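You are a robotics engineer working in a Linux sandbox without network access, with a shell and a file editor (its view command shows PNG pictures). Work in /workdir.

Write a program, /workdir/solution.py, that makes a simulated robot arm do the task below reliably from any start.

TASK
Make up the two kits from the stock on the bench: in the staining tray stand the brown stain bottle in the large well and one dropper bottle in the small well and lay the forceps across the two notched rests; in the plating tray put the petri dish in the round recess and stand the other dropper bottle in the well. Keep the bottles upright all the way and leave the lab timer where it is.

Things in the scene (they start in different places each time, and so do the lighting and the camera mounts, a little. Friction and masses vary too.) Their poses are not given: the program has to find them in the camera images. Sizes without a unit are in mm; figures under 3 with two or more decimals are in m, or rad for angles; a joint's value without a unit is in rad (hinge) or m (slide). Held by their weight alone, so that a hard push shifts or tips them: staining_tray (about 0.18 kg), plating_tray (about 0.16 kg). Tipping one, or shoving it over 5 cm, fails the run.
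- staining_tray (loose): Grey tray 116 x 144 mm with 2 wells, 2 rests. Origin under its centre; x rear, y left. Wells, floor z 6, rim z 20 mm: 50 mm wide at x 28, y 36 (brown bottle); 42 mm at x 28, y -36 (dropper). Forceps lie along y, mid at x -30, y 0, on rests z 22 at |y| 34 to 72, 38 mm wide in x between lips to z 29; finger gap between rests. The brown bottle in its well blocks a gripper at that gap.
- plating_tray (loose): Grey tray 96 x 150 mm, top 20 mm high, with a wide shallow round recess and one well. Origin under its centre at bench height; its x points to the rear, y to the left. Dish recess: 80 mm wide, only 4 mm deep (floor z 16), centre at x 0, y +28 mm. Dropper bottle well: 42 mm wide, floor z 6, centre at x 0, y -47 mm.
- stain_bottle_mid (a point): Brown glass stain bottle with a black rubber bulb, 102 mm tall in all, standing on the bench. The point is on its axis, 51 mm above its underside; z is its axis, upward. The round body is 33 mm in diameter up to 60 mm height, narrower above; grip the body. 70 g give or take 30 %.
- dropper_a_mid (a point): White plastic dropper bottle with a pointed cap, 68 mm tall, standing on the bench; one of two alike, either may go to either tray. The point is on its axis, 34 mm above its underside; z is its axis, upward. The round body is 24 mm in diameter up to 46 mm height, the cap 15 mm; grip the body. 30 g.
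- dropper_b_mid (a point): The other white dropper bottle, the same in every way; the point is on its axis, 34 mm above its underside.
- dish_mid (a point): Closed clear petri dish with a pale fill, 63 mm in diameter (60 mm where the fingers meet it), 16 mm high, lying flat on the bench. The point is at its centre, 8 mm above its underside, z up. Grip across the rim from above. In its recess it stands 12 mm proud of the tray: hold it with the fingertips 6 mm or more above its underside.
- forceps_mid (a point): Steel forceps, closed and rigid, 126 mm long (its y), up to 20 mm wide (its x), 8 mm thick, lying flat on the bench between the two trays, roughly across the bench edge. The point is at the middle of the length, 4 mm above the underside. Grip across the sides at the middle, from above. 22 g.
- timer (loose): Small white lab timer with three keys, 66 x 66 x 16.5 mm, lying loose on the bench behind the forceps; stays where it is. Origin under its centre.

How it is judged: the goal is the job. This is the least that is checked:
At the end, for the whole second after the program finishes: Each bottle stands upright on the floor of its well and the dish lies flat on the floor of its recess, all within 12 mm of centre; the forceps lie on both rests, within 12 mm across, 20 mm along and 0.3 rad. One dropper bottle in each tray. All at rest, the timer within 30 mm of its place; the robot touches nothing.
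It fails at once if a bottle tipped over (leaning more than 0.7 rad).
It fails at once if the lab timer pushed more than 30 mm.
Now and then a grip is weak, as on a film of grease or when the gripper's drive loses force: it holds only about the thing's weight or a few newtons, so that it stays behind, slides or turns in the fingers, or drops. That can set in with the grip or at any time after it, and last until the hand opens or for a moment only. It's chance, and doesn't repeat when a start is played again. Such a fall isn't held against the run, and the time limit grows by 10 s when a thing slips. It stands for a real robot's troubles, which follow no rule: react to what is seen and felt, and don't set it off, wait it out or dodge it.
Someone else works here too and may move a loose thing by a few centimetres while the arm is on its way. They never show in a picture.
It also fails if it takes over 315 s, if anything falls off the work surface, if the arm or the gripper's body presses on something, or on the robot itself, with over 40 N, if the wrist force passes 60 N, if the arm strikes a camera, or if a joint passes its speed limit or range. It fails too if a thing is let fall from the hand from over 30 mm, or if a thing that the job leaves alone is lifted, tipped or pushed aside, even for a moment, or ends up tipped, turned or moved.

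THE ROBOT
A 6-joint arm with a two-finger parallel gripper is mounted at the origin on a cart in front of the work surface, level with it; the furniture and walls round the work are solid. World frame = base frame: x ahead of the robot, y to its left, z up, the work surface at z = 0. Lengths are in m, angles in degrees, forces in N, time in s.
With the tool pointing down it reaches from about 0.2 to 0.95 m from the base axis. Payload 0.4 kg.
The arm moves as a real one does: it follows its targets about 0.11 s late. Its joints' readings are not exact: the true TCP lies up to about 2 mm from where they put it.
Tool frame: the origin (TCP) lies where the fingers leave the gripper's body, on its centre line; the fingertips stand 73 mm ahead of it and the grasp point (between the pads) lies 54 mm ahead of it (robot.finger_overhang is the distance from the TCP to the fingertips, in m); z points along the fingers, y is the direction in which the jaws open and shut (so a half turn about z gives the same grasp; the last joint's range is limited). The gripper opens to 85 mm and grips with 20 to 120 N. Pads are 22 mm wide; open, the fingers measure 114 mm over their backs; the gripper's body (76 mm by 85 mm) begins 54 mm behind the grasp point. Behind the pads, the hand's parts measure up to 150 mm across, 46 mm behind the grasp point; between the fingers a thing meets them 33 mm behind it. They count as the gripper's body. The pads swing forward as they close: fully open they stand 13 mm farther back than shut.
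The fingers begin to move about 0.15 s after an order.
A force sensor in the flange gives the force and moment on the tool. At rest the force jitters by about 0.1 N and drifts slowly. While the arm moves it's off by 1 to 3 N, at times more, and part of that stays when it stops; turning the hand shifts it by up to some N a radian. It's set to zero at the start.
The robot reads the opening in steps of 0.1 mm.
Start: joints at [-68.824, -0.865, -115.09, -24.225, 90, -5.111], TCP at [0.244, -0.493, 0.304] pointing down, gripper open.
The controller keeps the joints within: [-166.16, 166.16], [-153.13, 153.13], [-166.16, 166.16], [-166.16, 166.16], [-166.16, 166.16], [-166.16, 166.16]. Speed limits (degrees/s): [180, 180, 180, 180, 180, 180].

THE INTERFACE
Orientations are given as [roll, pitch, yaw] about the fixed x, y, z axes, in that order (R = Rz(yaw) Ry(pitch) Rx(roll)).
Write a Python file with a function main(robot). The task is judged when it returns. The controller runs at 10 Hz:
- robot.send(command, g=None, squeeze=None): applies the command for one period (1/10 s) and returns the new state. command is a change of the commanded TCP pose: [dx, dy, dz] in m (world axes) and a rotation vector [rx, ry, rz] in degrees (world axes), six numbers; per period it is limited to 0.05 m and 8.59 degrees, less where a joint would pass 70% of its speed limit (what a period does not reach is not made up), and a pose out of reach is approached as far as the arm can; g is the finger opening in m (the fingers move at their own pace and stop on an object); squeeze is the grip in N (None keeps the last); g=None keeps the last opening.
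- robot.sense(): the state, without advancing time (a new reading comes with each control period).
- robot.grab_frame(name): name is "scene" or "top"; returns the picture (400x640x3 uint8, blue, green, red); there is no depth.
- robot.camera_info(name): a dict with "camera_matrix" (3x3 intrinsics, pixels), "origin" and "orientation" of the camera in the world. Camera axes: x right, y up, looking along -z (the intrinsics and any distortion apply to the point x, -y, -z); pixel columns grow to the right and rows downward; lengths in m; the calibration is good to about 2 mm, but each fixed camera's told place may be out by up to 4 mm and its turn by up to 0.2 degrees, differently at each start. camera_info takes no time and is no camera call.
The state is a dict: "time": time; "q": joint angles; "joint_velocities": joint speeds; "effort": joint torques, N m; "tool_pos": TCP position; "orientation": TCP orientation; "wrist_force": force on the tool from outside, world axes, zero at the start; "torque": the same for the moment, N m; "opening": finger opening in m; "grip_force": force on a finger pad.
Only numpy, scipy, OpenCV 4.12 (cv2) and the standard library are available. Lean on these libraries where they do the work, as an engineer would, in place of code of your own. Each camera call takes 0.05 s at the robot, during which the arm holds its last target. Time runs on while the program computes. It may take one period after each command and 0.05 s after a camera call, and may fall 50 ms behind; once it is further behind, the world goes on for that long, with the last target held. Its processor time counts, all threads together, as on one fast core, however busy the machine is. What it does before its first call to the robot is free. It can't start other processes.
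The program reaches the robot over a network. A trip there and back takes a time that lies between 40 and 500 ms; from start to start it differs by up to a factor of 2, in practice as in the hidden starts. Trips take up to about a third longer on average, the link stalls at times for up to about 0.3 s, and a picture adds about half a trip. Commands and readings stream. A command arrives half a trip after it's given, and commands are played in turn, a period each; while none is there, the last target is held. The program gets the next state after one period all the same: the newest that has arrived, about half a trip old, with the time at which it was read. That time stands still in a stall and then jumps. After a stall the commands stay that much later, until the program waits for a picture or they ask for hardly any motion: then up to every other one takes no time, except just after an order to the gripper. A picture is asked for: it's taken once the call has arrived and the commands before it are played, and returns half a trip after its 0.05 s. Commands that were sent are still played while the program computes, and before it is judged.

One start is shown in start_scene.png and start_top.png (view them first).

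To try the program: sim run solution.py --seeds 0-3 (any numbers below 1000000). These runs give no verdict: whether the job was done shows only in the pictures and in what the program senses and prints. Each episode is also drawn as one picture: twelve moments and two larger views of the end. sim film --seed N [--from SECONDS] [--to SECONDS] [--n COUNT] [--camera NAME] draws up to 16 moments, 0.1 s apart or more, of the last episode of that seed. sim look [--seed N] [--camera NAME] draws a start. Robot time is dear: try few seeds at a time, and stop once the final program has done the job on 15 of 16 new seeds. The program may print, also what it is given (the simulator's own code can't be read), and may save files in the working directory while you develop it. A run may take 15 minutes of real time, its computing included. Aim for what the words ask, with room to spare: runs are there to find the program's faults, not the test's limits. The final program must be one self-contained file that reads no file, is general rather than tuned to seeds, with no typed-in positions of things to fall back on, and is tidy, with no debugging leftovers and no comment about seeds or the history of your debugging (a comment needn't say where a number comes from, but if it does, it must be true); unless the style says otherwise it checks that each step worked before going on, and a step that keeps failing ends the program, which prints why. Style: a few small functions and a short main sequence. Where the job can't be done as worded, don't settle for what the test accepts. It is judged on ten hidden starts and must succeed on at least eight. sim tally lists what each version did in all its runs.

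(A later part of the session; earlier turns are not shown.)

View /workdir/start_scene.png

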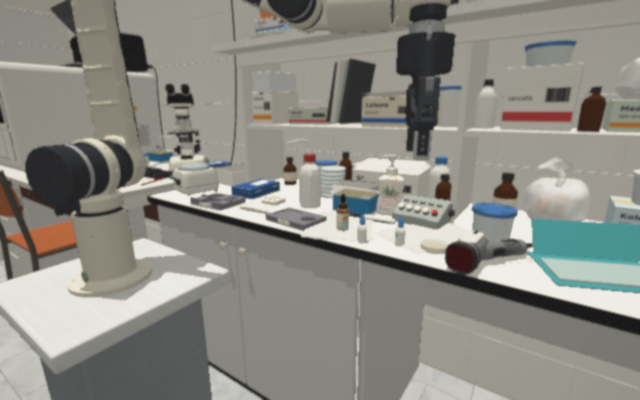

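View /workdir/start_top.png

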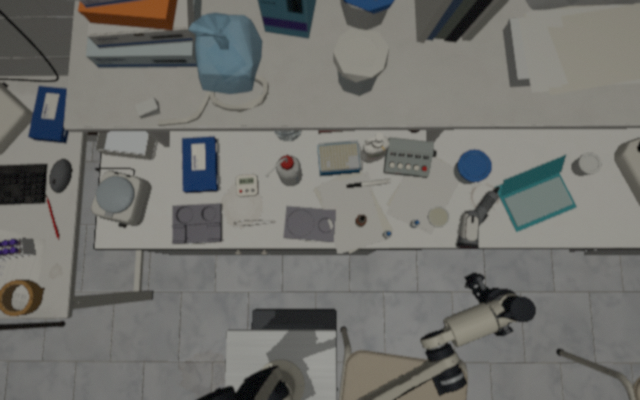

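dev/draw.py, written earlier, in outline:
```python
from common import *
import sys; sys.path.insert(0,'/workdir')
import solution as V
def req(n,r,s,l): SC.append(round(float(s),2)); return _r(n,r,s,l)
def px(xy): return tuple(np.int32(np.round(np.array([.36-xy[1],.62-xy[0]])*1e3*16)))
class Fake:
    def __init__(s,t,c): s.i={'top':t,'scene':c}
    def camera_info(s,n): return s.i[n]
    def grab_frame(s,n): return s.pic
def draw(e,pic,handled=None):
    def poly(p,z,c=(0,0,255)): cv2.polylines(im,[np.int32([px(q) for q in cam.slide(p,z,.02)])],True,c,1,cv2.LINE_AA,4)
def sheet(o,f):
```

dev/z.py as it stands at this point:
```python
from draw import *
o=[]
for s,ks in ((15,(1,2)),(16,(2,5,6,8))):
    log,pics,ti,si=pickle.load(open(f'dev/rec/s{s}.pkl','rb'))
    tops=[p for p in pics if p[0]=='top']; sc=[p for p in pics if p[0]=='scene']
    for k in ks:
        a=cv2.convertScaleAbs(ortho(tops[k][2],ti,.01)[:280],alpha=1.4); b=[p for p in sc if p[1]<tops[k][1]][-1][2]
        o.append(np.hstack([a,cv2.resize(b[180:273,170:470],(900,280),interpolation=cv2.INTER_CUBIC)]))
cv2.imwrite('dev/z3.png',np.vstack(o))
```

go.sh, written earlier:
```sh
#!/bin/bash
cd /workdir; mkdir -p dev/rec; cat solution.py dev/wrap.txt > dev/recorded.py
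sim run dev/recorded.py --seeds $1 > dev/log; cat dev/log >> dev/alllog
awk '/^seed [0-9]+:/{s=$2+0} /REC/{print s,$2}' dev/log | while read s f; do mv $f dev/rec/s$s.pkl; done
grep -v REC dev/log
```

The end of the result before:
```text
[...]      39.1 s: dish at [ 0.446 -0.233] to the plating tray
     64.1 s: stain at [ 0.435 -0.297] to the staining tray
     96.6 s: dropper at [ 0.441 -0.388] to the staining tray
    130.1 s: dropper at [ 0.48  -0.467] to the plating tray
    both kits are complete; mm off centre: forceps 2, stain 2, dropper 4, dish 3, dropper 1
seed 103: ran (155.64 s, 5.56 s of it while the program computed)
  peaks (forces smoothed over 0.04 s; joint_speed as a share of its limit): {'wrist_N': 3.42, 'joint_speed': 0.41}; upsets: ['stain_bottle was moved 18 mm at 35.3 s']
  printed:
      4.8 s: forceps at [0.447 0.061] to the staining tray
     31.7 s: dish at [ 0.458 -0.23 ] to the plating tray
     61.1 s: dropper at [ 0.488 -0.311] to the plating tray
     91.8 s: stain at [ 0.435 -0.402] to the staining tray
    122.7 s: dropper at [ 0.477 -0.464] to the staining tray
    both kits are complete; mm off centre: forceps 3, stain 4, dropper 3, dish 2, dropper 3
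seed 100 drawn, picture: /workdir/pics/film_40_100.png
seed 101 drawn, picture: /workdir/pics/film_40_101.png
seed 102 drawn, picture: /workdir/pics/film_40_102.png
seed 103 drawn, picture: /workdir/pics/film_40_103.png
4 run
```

```bash
cd /workdir; cat > dev/m.py <<'E'
import cv2,glob,sys,os,numpy as np
o=[]
for s in sys.argv[1:]:
    im=cv2.imread(max(glob.glob(f'pics/film_*_{s}.png'),key=os.path.getmtime))
    a=cv2.resize(im[850:960,130:350],None,fx=4,fy=4,interpolation=cv2.INTER_CUBIC); b=cv2.resize(im[845:955,750:970],None,fx=4,fy=4,interpolation=cv2.INTER_CUBIC)
    r=np.hstack([a,cv2.convertScaleAbs(b,alpha=1.4)]); cv2.putText(r,s,(5,25),0,.9,(0,0,255),2); o.append(r)
cv2.imwrite('dev/m.png',np.vstack(o))
E
python3 dev/m.py 100 101 102 103; cp dev/m.png dev/m0.png; sim run solution.py --seeds 104-107; python3 dev/m.py 104 105 106 107
```

View /workdir/dev/m0.png

View /workdir/dev/m.png

```text
seed 104: ran (218.26 s, 8.2 s of it while the program computed)
  peaks (forces smoothed over 0.04 s; joint_speed as a share of its limit): {'wrist_N': 3.31, 'joint_speed': 0.45}
  printed:
      4.7 s: forceps at [0.456 0.085] to the staining tray
     32.7 s: stain at [ 0.479 -0.233] to the staining tray
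        looking again: the grip failed
     53.2 s: stain at [ 0.479 -0.233] to the staining tray
     85.7 s: dish at [ 0.478 -0.311] to the plating tray
    113.5 s: dropper at [ 0.447 -0.385] to the staining tray
        looking again: the grip failed
    133.2 s: dropper at [ 0.446 -0.385] to the staining tray
        looking again: the grip failed
    152.2 s: dropper at [ 0.445 -0.385] to the staining tray
    183.9 s: dropper at [ 0.481 -0.465] to the plating tray
    both kits are complete; mm off centre: forceps 2, stain 2, dropper 3, dish 1, dropper 3
seed 105: ran (172.09 s, 6.38 s of it while the program computed)
  peaks (forces smoothed over 0.04 s; joint_speed as a share of its limit): {'wrist_N': 4.33, 'joint_speed': 0.42}; upsets: ['stain_bottle was moved 29 mm at 66.0 s']
  printed:
      4.8 s: forceps at [0.467 0.075] to the staining tray
     32.0 s: dropper at [ 0.448 -0.228] to the staining tray
     61.9 s: dish at [ 0.439 -0.31 ] to the plating tray
        looking again: the grip failed
     80.9 s: dish at [ 0.439 -0.311] to the plating tray
    106.8 s: dropper at [ 0.462 -0.387] to the plating tray
    134.6 s: stain at [ 0.512 -0.446] to the staining tray
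    both kits are complete; mm off centre: forceps 4, stain 5, dropper 4, dish 2, dropper 1
seed 106: ran (202.92 s, 7.17 s of it while the program computed)
  peaks (forces smoothed over 0.04 s; joint_speed as a share of its limit): {'wrist_N': 3.68, 'joint_speed': 0.42}
  printed:
      4.8 s: forceps at [0.467 0.073] to the staining tray
        the tray may have been moved: stepping aside for a look
     42.1 s: stain at [ 0.433 -0.228] to the staining tray
        looking again: something there has been moved
     51.6 s: stain at [ 0.433 -0.228] to the staining tray
        the tray may have been moved: stepping aside for a look
     90.9 s: dish at [ 0.43  -0.312] to the plating tray
    123.7 s: dropper at [ 0.455 -0.388] to the plating tray
    156.4 s: dropper at [ 0.48  -0.468] to the staining tray
        the tray may have been moved: stepping aside for a look
    both kits are complete; mm off centre: forceps 2, stain 4, dropper 2, dish 2, dropper 2
seed 107: ran (218.42 s, 7.83 s of it while the program computed)
  peaks (forces smoothed over 0.04 s; joint_speed as a share of its limit): {'wrist_N': 16.39, 'joint_speed': 0.42}
  printed:
      4.8 s: forceps at [0.47  0.062] to the staining tray
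     31.7 s: forceps at [0.435 0.218] to the staining tray
        the tray may have been moved: stepping aside for a look
     69.5 s: forceps at [0.442 0.246] to the staining tray
     94.3 s: dropper at [ 0.479 -0.232] to the staining tray
    124.3 s: dropper at [ 0.427 -0.307] to the plating tray
    151.2 s: stain at [ 0.45  -0.393] to the staining tray
    185.0 s: dish at [ 0.499 -0.469] to the plating tray
    both kits are complete; mm off centre: forceps 9, stain 3, dropper 2, dish 1, dropper 1
seed 104 drawn, picture: /workdir/pics/film_44_104.png
seed 105 drawn, picture: /workdir/pics/film_44_105.png
seed 106 drawn, picture: /workdir/pics/film_44_106.png
seed 107 drawn, picture: /workdir/pics/film_44_107.png
4 run
```

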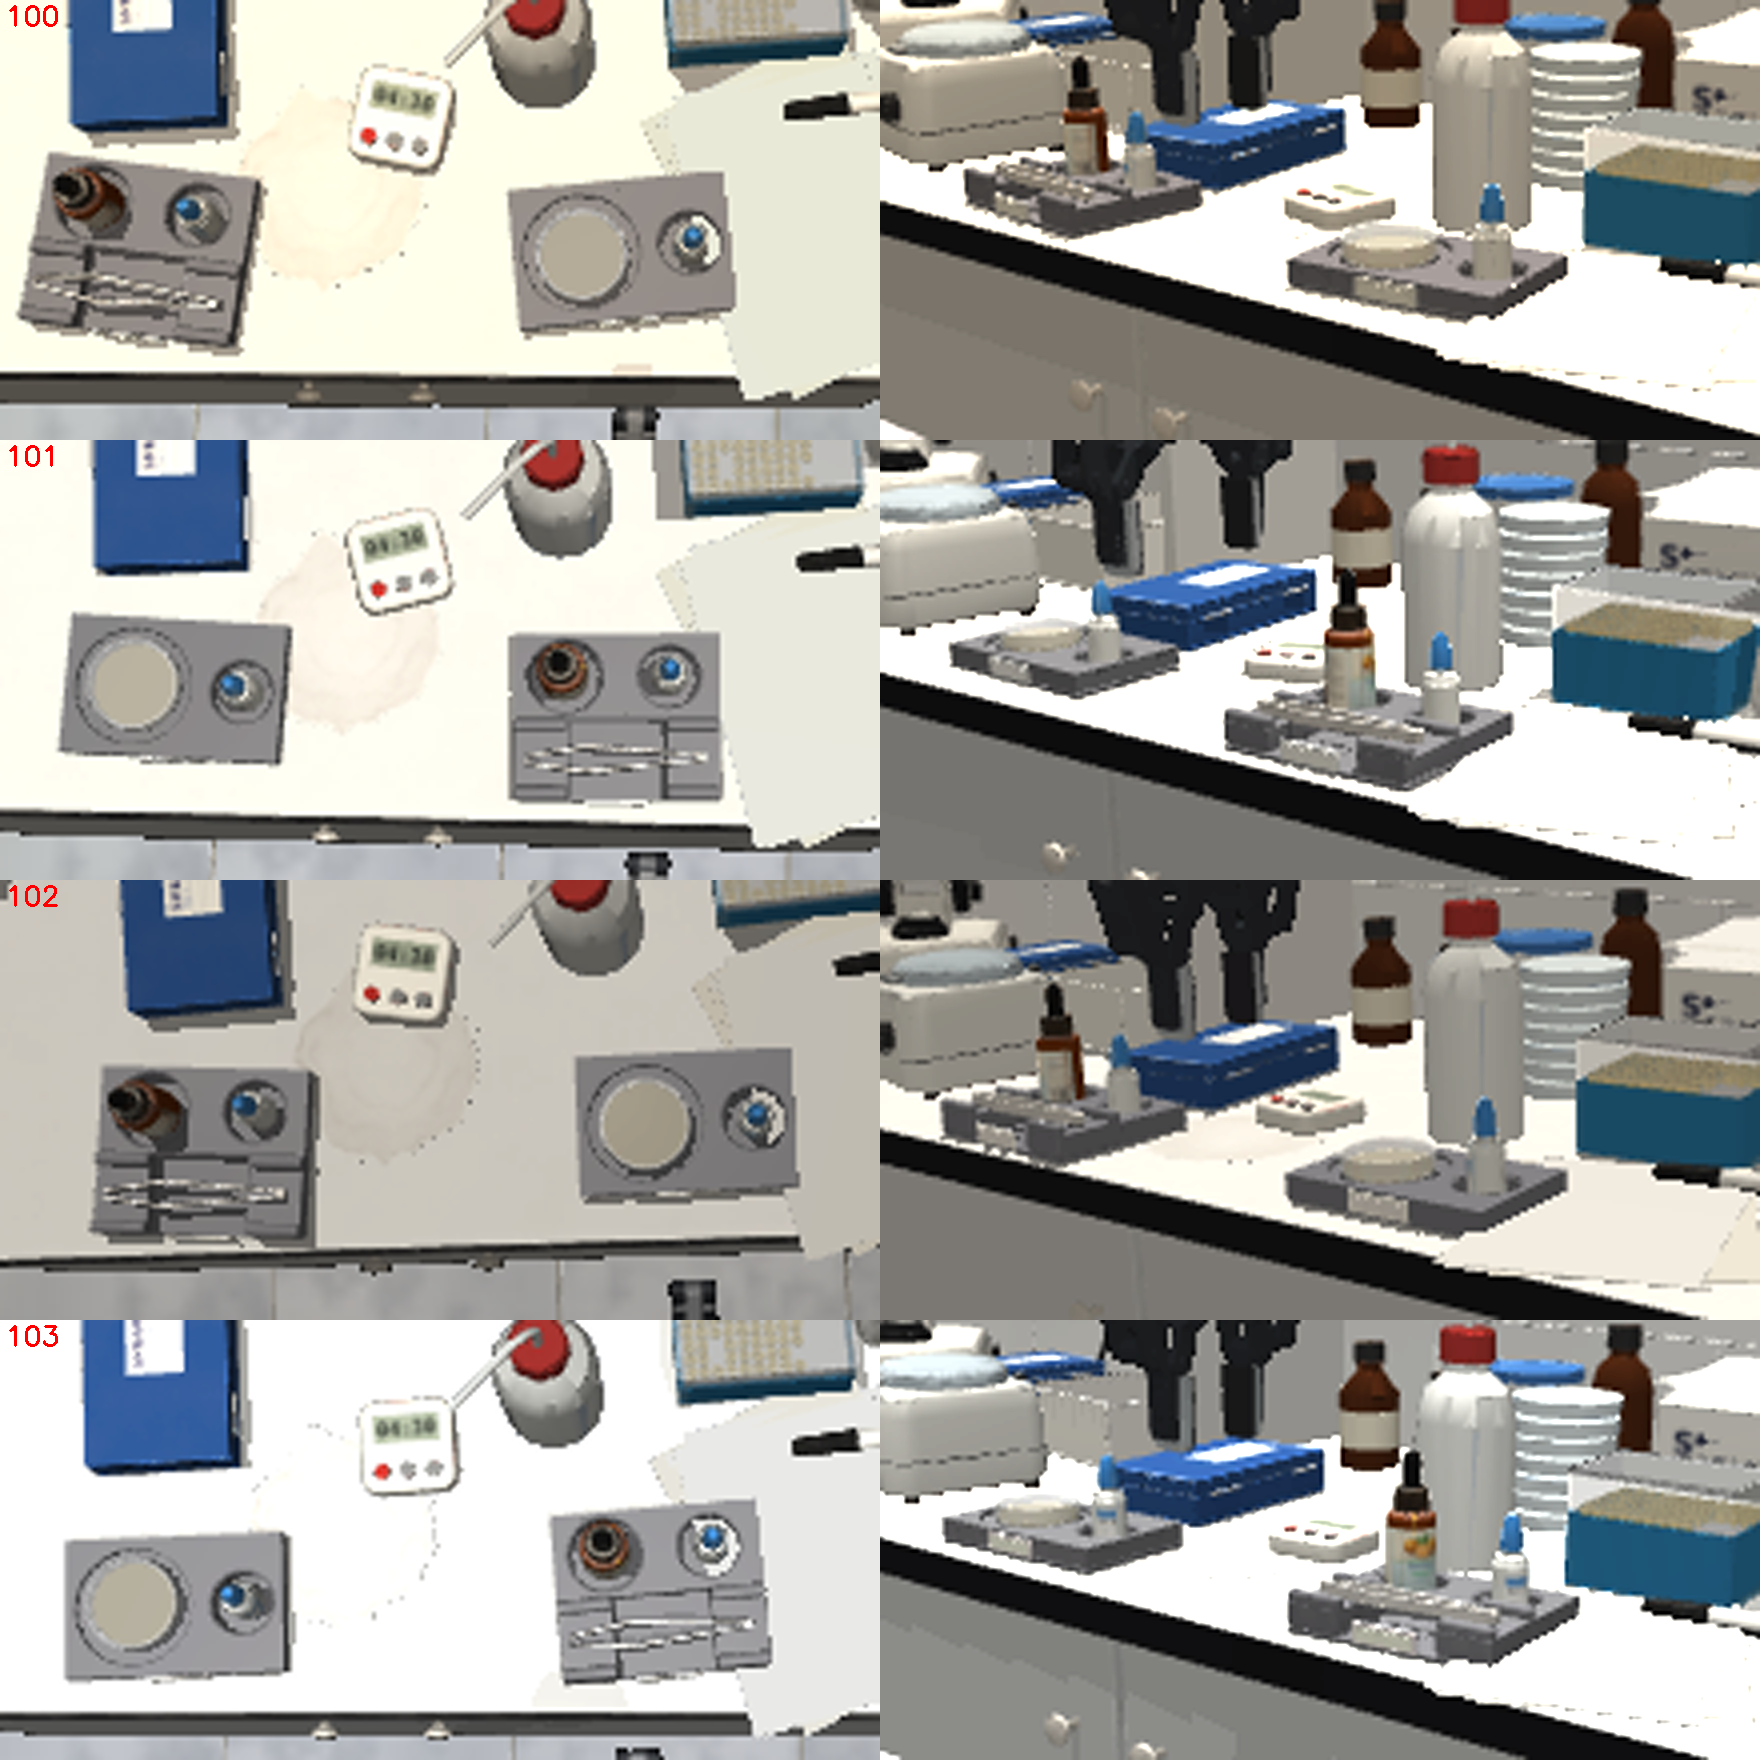

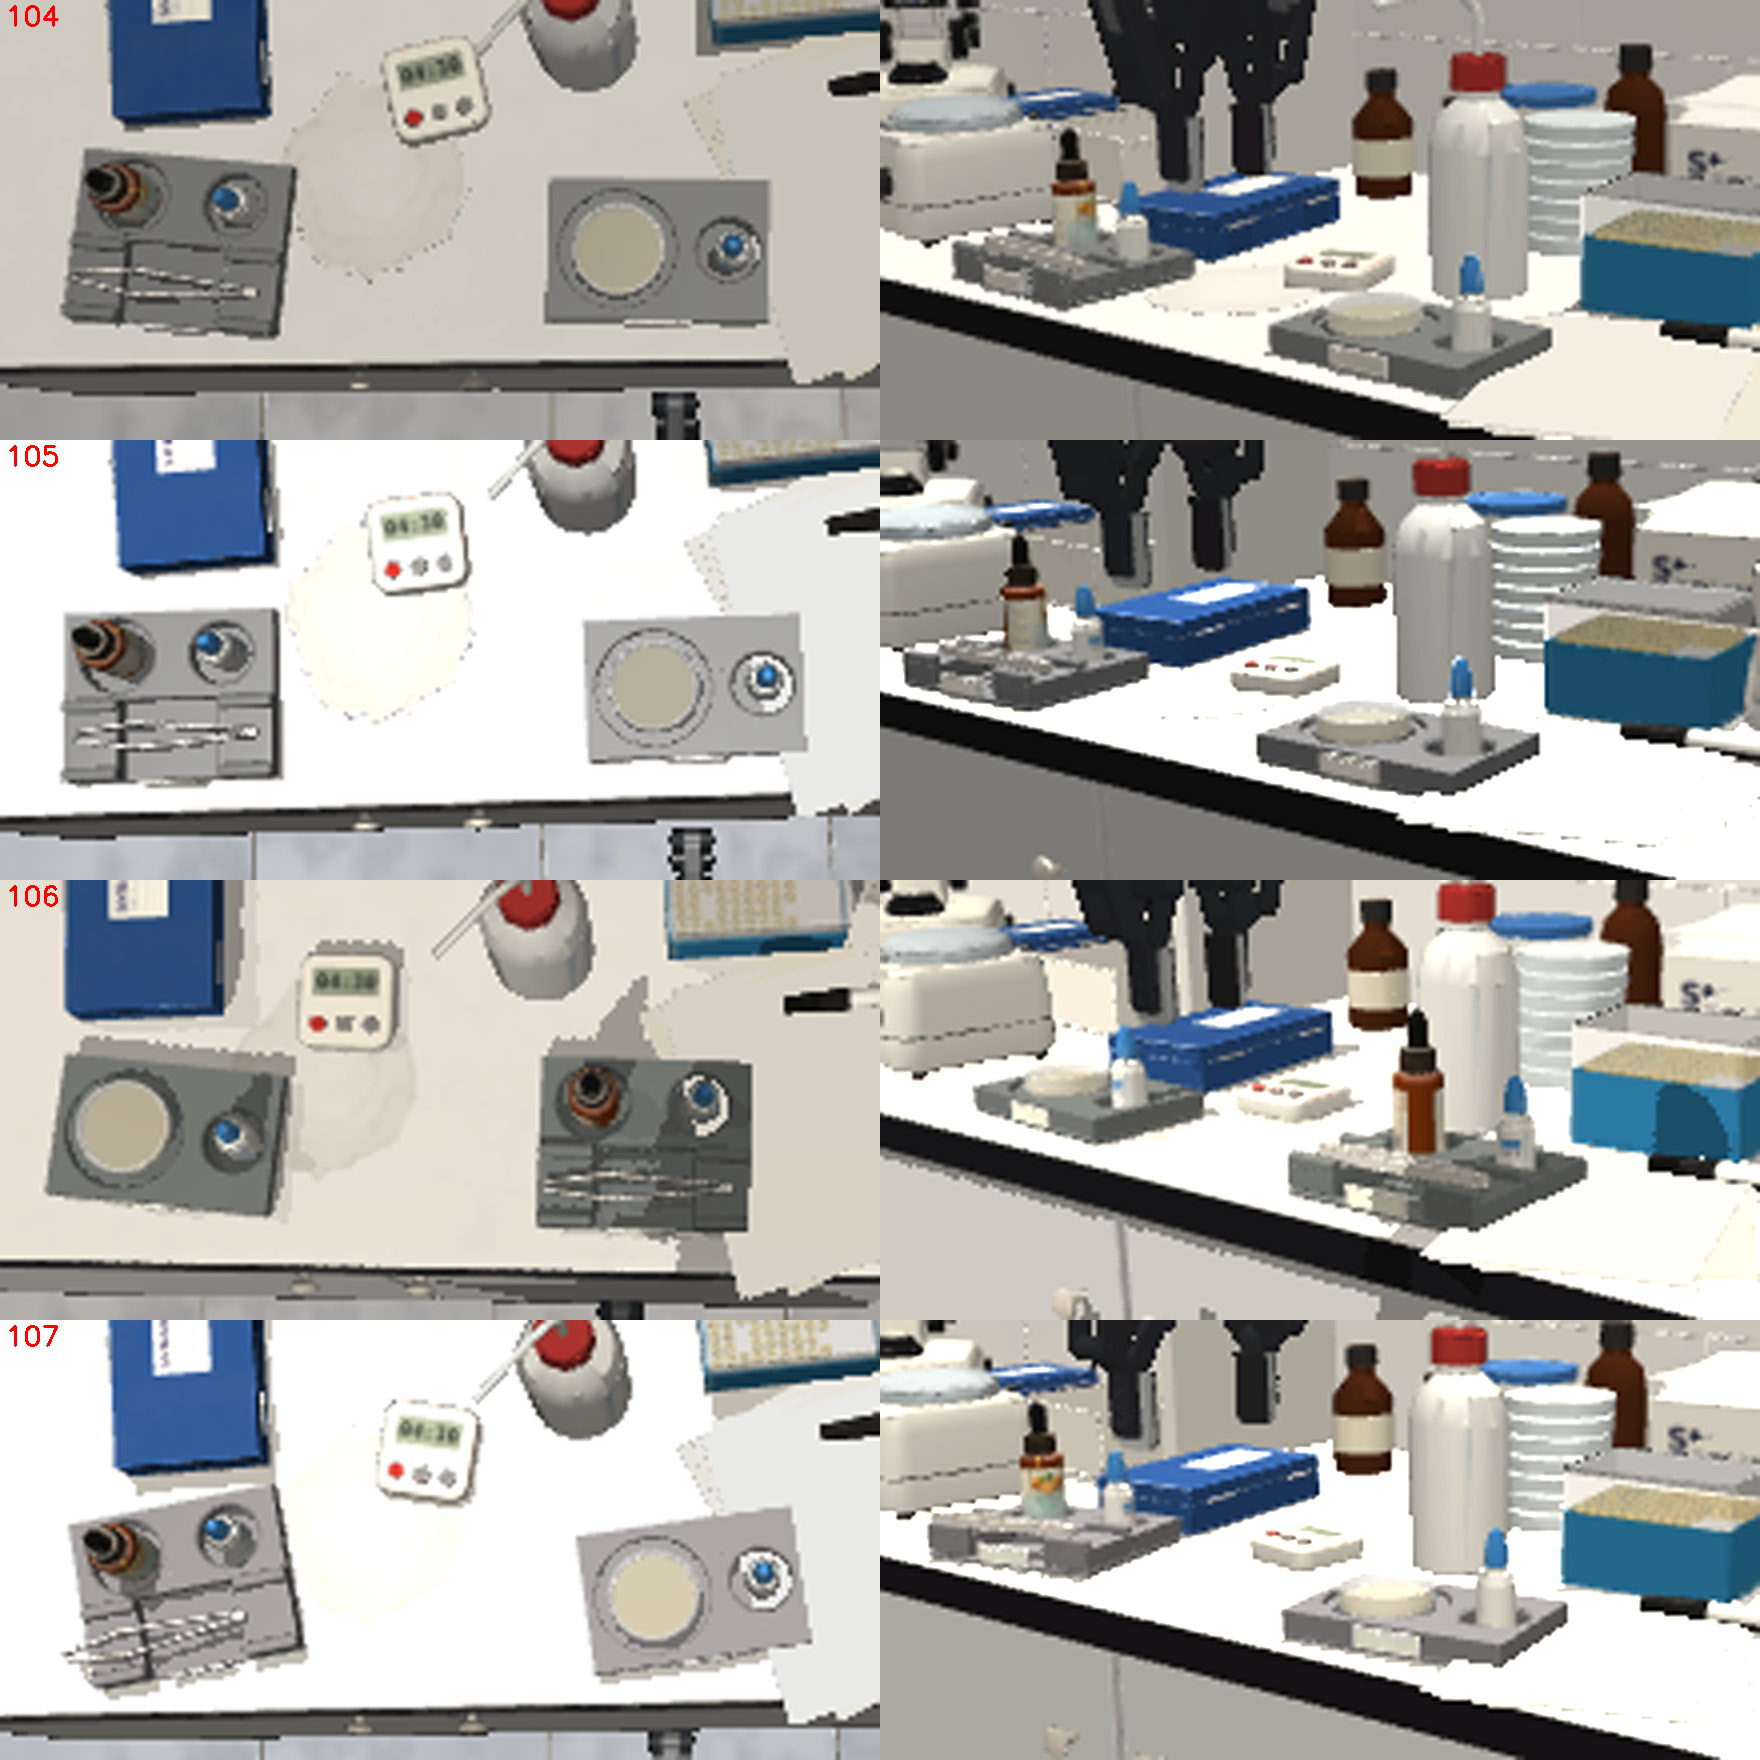

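```bash
cd /workdir; sim film --seed 107 --from 4 --to 94 --n 4 --camera top; f=$(ls -t pics/part*|head -1); cp $f dev/z2.png; sim film --seed 107 --from 18 --to 29 --n 4 --camera scene;  f=$(ls -t pics/part*|head -1); cp $f dev/z1.png; dev/go.sh 107; cat > dev/z.py <<'E'
from draw import *
log,pics,ti,si=pickle.load(open(f'dev/rec/s107.pkl','rb')); tops=[p[2] for p in pics if p[0]=='top'][1:]
cam=V.Camera(ti); tr=V.find_trays(cam,tops[0]); o=[]
for p in tops[:4]:
    S=V.Survey(cam,p,tr,tops[0],tr)
    try: t=S.things(lambda k:V.FREE_BENCH)[-1]
    except V.Failure: continue
    print(t,SC); SC.clear()
    a=cv2.convertScaleAbs(ortho(p,ti,.005,.38,.54,-.02,.36,.0004),alpha=2,beta=-120); d=np.uint8(np.clip(128+500*(V.log_colour(ortho(p,ti,.005,.38,.54,-.02,.36,.0004))-V.log_colour(ortho(tops[0],ti,.005,.38,.54,-.02,.36,.0004))),0,255))
    q=cam.slide(V.to_world(t.pose,np.array([[1,1],[1,-1],[-1,-1],[-1,1]])*(.012,.063)),t.z+.005,.005)
    for im in(a,d): cv2.polylines(im,[np.int32(np.c_[.36-q[:,1],.54-q[:,0]]/.0004)],True,(0,255,0))
    o.append(np.hstack([a,d]))
cv2.imwrite('dev/z3.png',np.vstack(o))
E
python3 dev/z.py
```

View /workdir/dev/z3.png

View /workdir/dev/z2.png

```text
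picture: /workdir/pics/part_3_107.png
picture: /workdir/pics/part_4_107.png
seed 107: ran (160.37 s, 6.1 s of it while the program computed)
  peaks (forces smoothed over 0.04 s; joint_speed as a share of its limit): {'wrist_N': 16.71, 'joint_speed': 0.42}
  printed:
      4.8 s: forceps at [0.47  0.062] to the staining tray
     31.8 s: forceps at [0.435 0.217] to the staining tray
          [contact 1.6 early at 44.1 s]
          [vacated 161 ]
        the tray may have been moved: stepping aside for a look
          [contact 3.6 early at 64.6 s]
     69.5 s: forceps at [0.437 0.266] to the staining tray
          [contact 1.4 early at 82.0 s]
          [vacated 183 ]
        the tray may have been moved: stepping aside for a look
          [contact 3.4 early at 102.6 s]
    107.4 s: forceps at [0.451 0.224] to the staining tray
    132.0 s: forceps at [0.446 0.245] to the staining tray
    stopped: the forceps is not in the staining tray after 5 tries
seed 107 drawn, picture: /workdir/pics/film_45_107.png
1 run
Thing(kind='forceps', pose=array([0.471, 0.059, 0.035]), z=0.0) [0.9, 0.7, 0.46, 0.45, 1.4, 1.23, 0.41]
Thing(kind='forceps', pose=array([0.435, 0.216, 0.175]), z=0.022) [0.47, 0.45, 1.39, 1.23, 0.47]
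Thing(kind='forceps', pose=array([0.469, 0.22 , 0.105]), z=0.02) [0.46, 0.45, 1.38, 1.23, 0.68]
Thing(kind='forceps', pose=array([0.469, 0.22 , 0.105]), z=0.02) [0.46, 0.45, 1.39, 1.22, 0.65]
```

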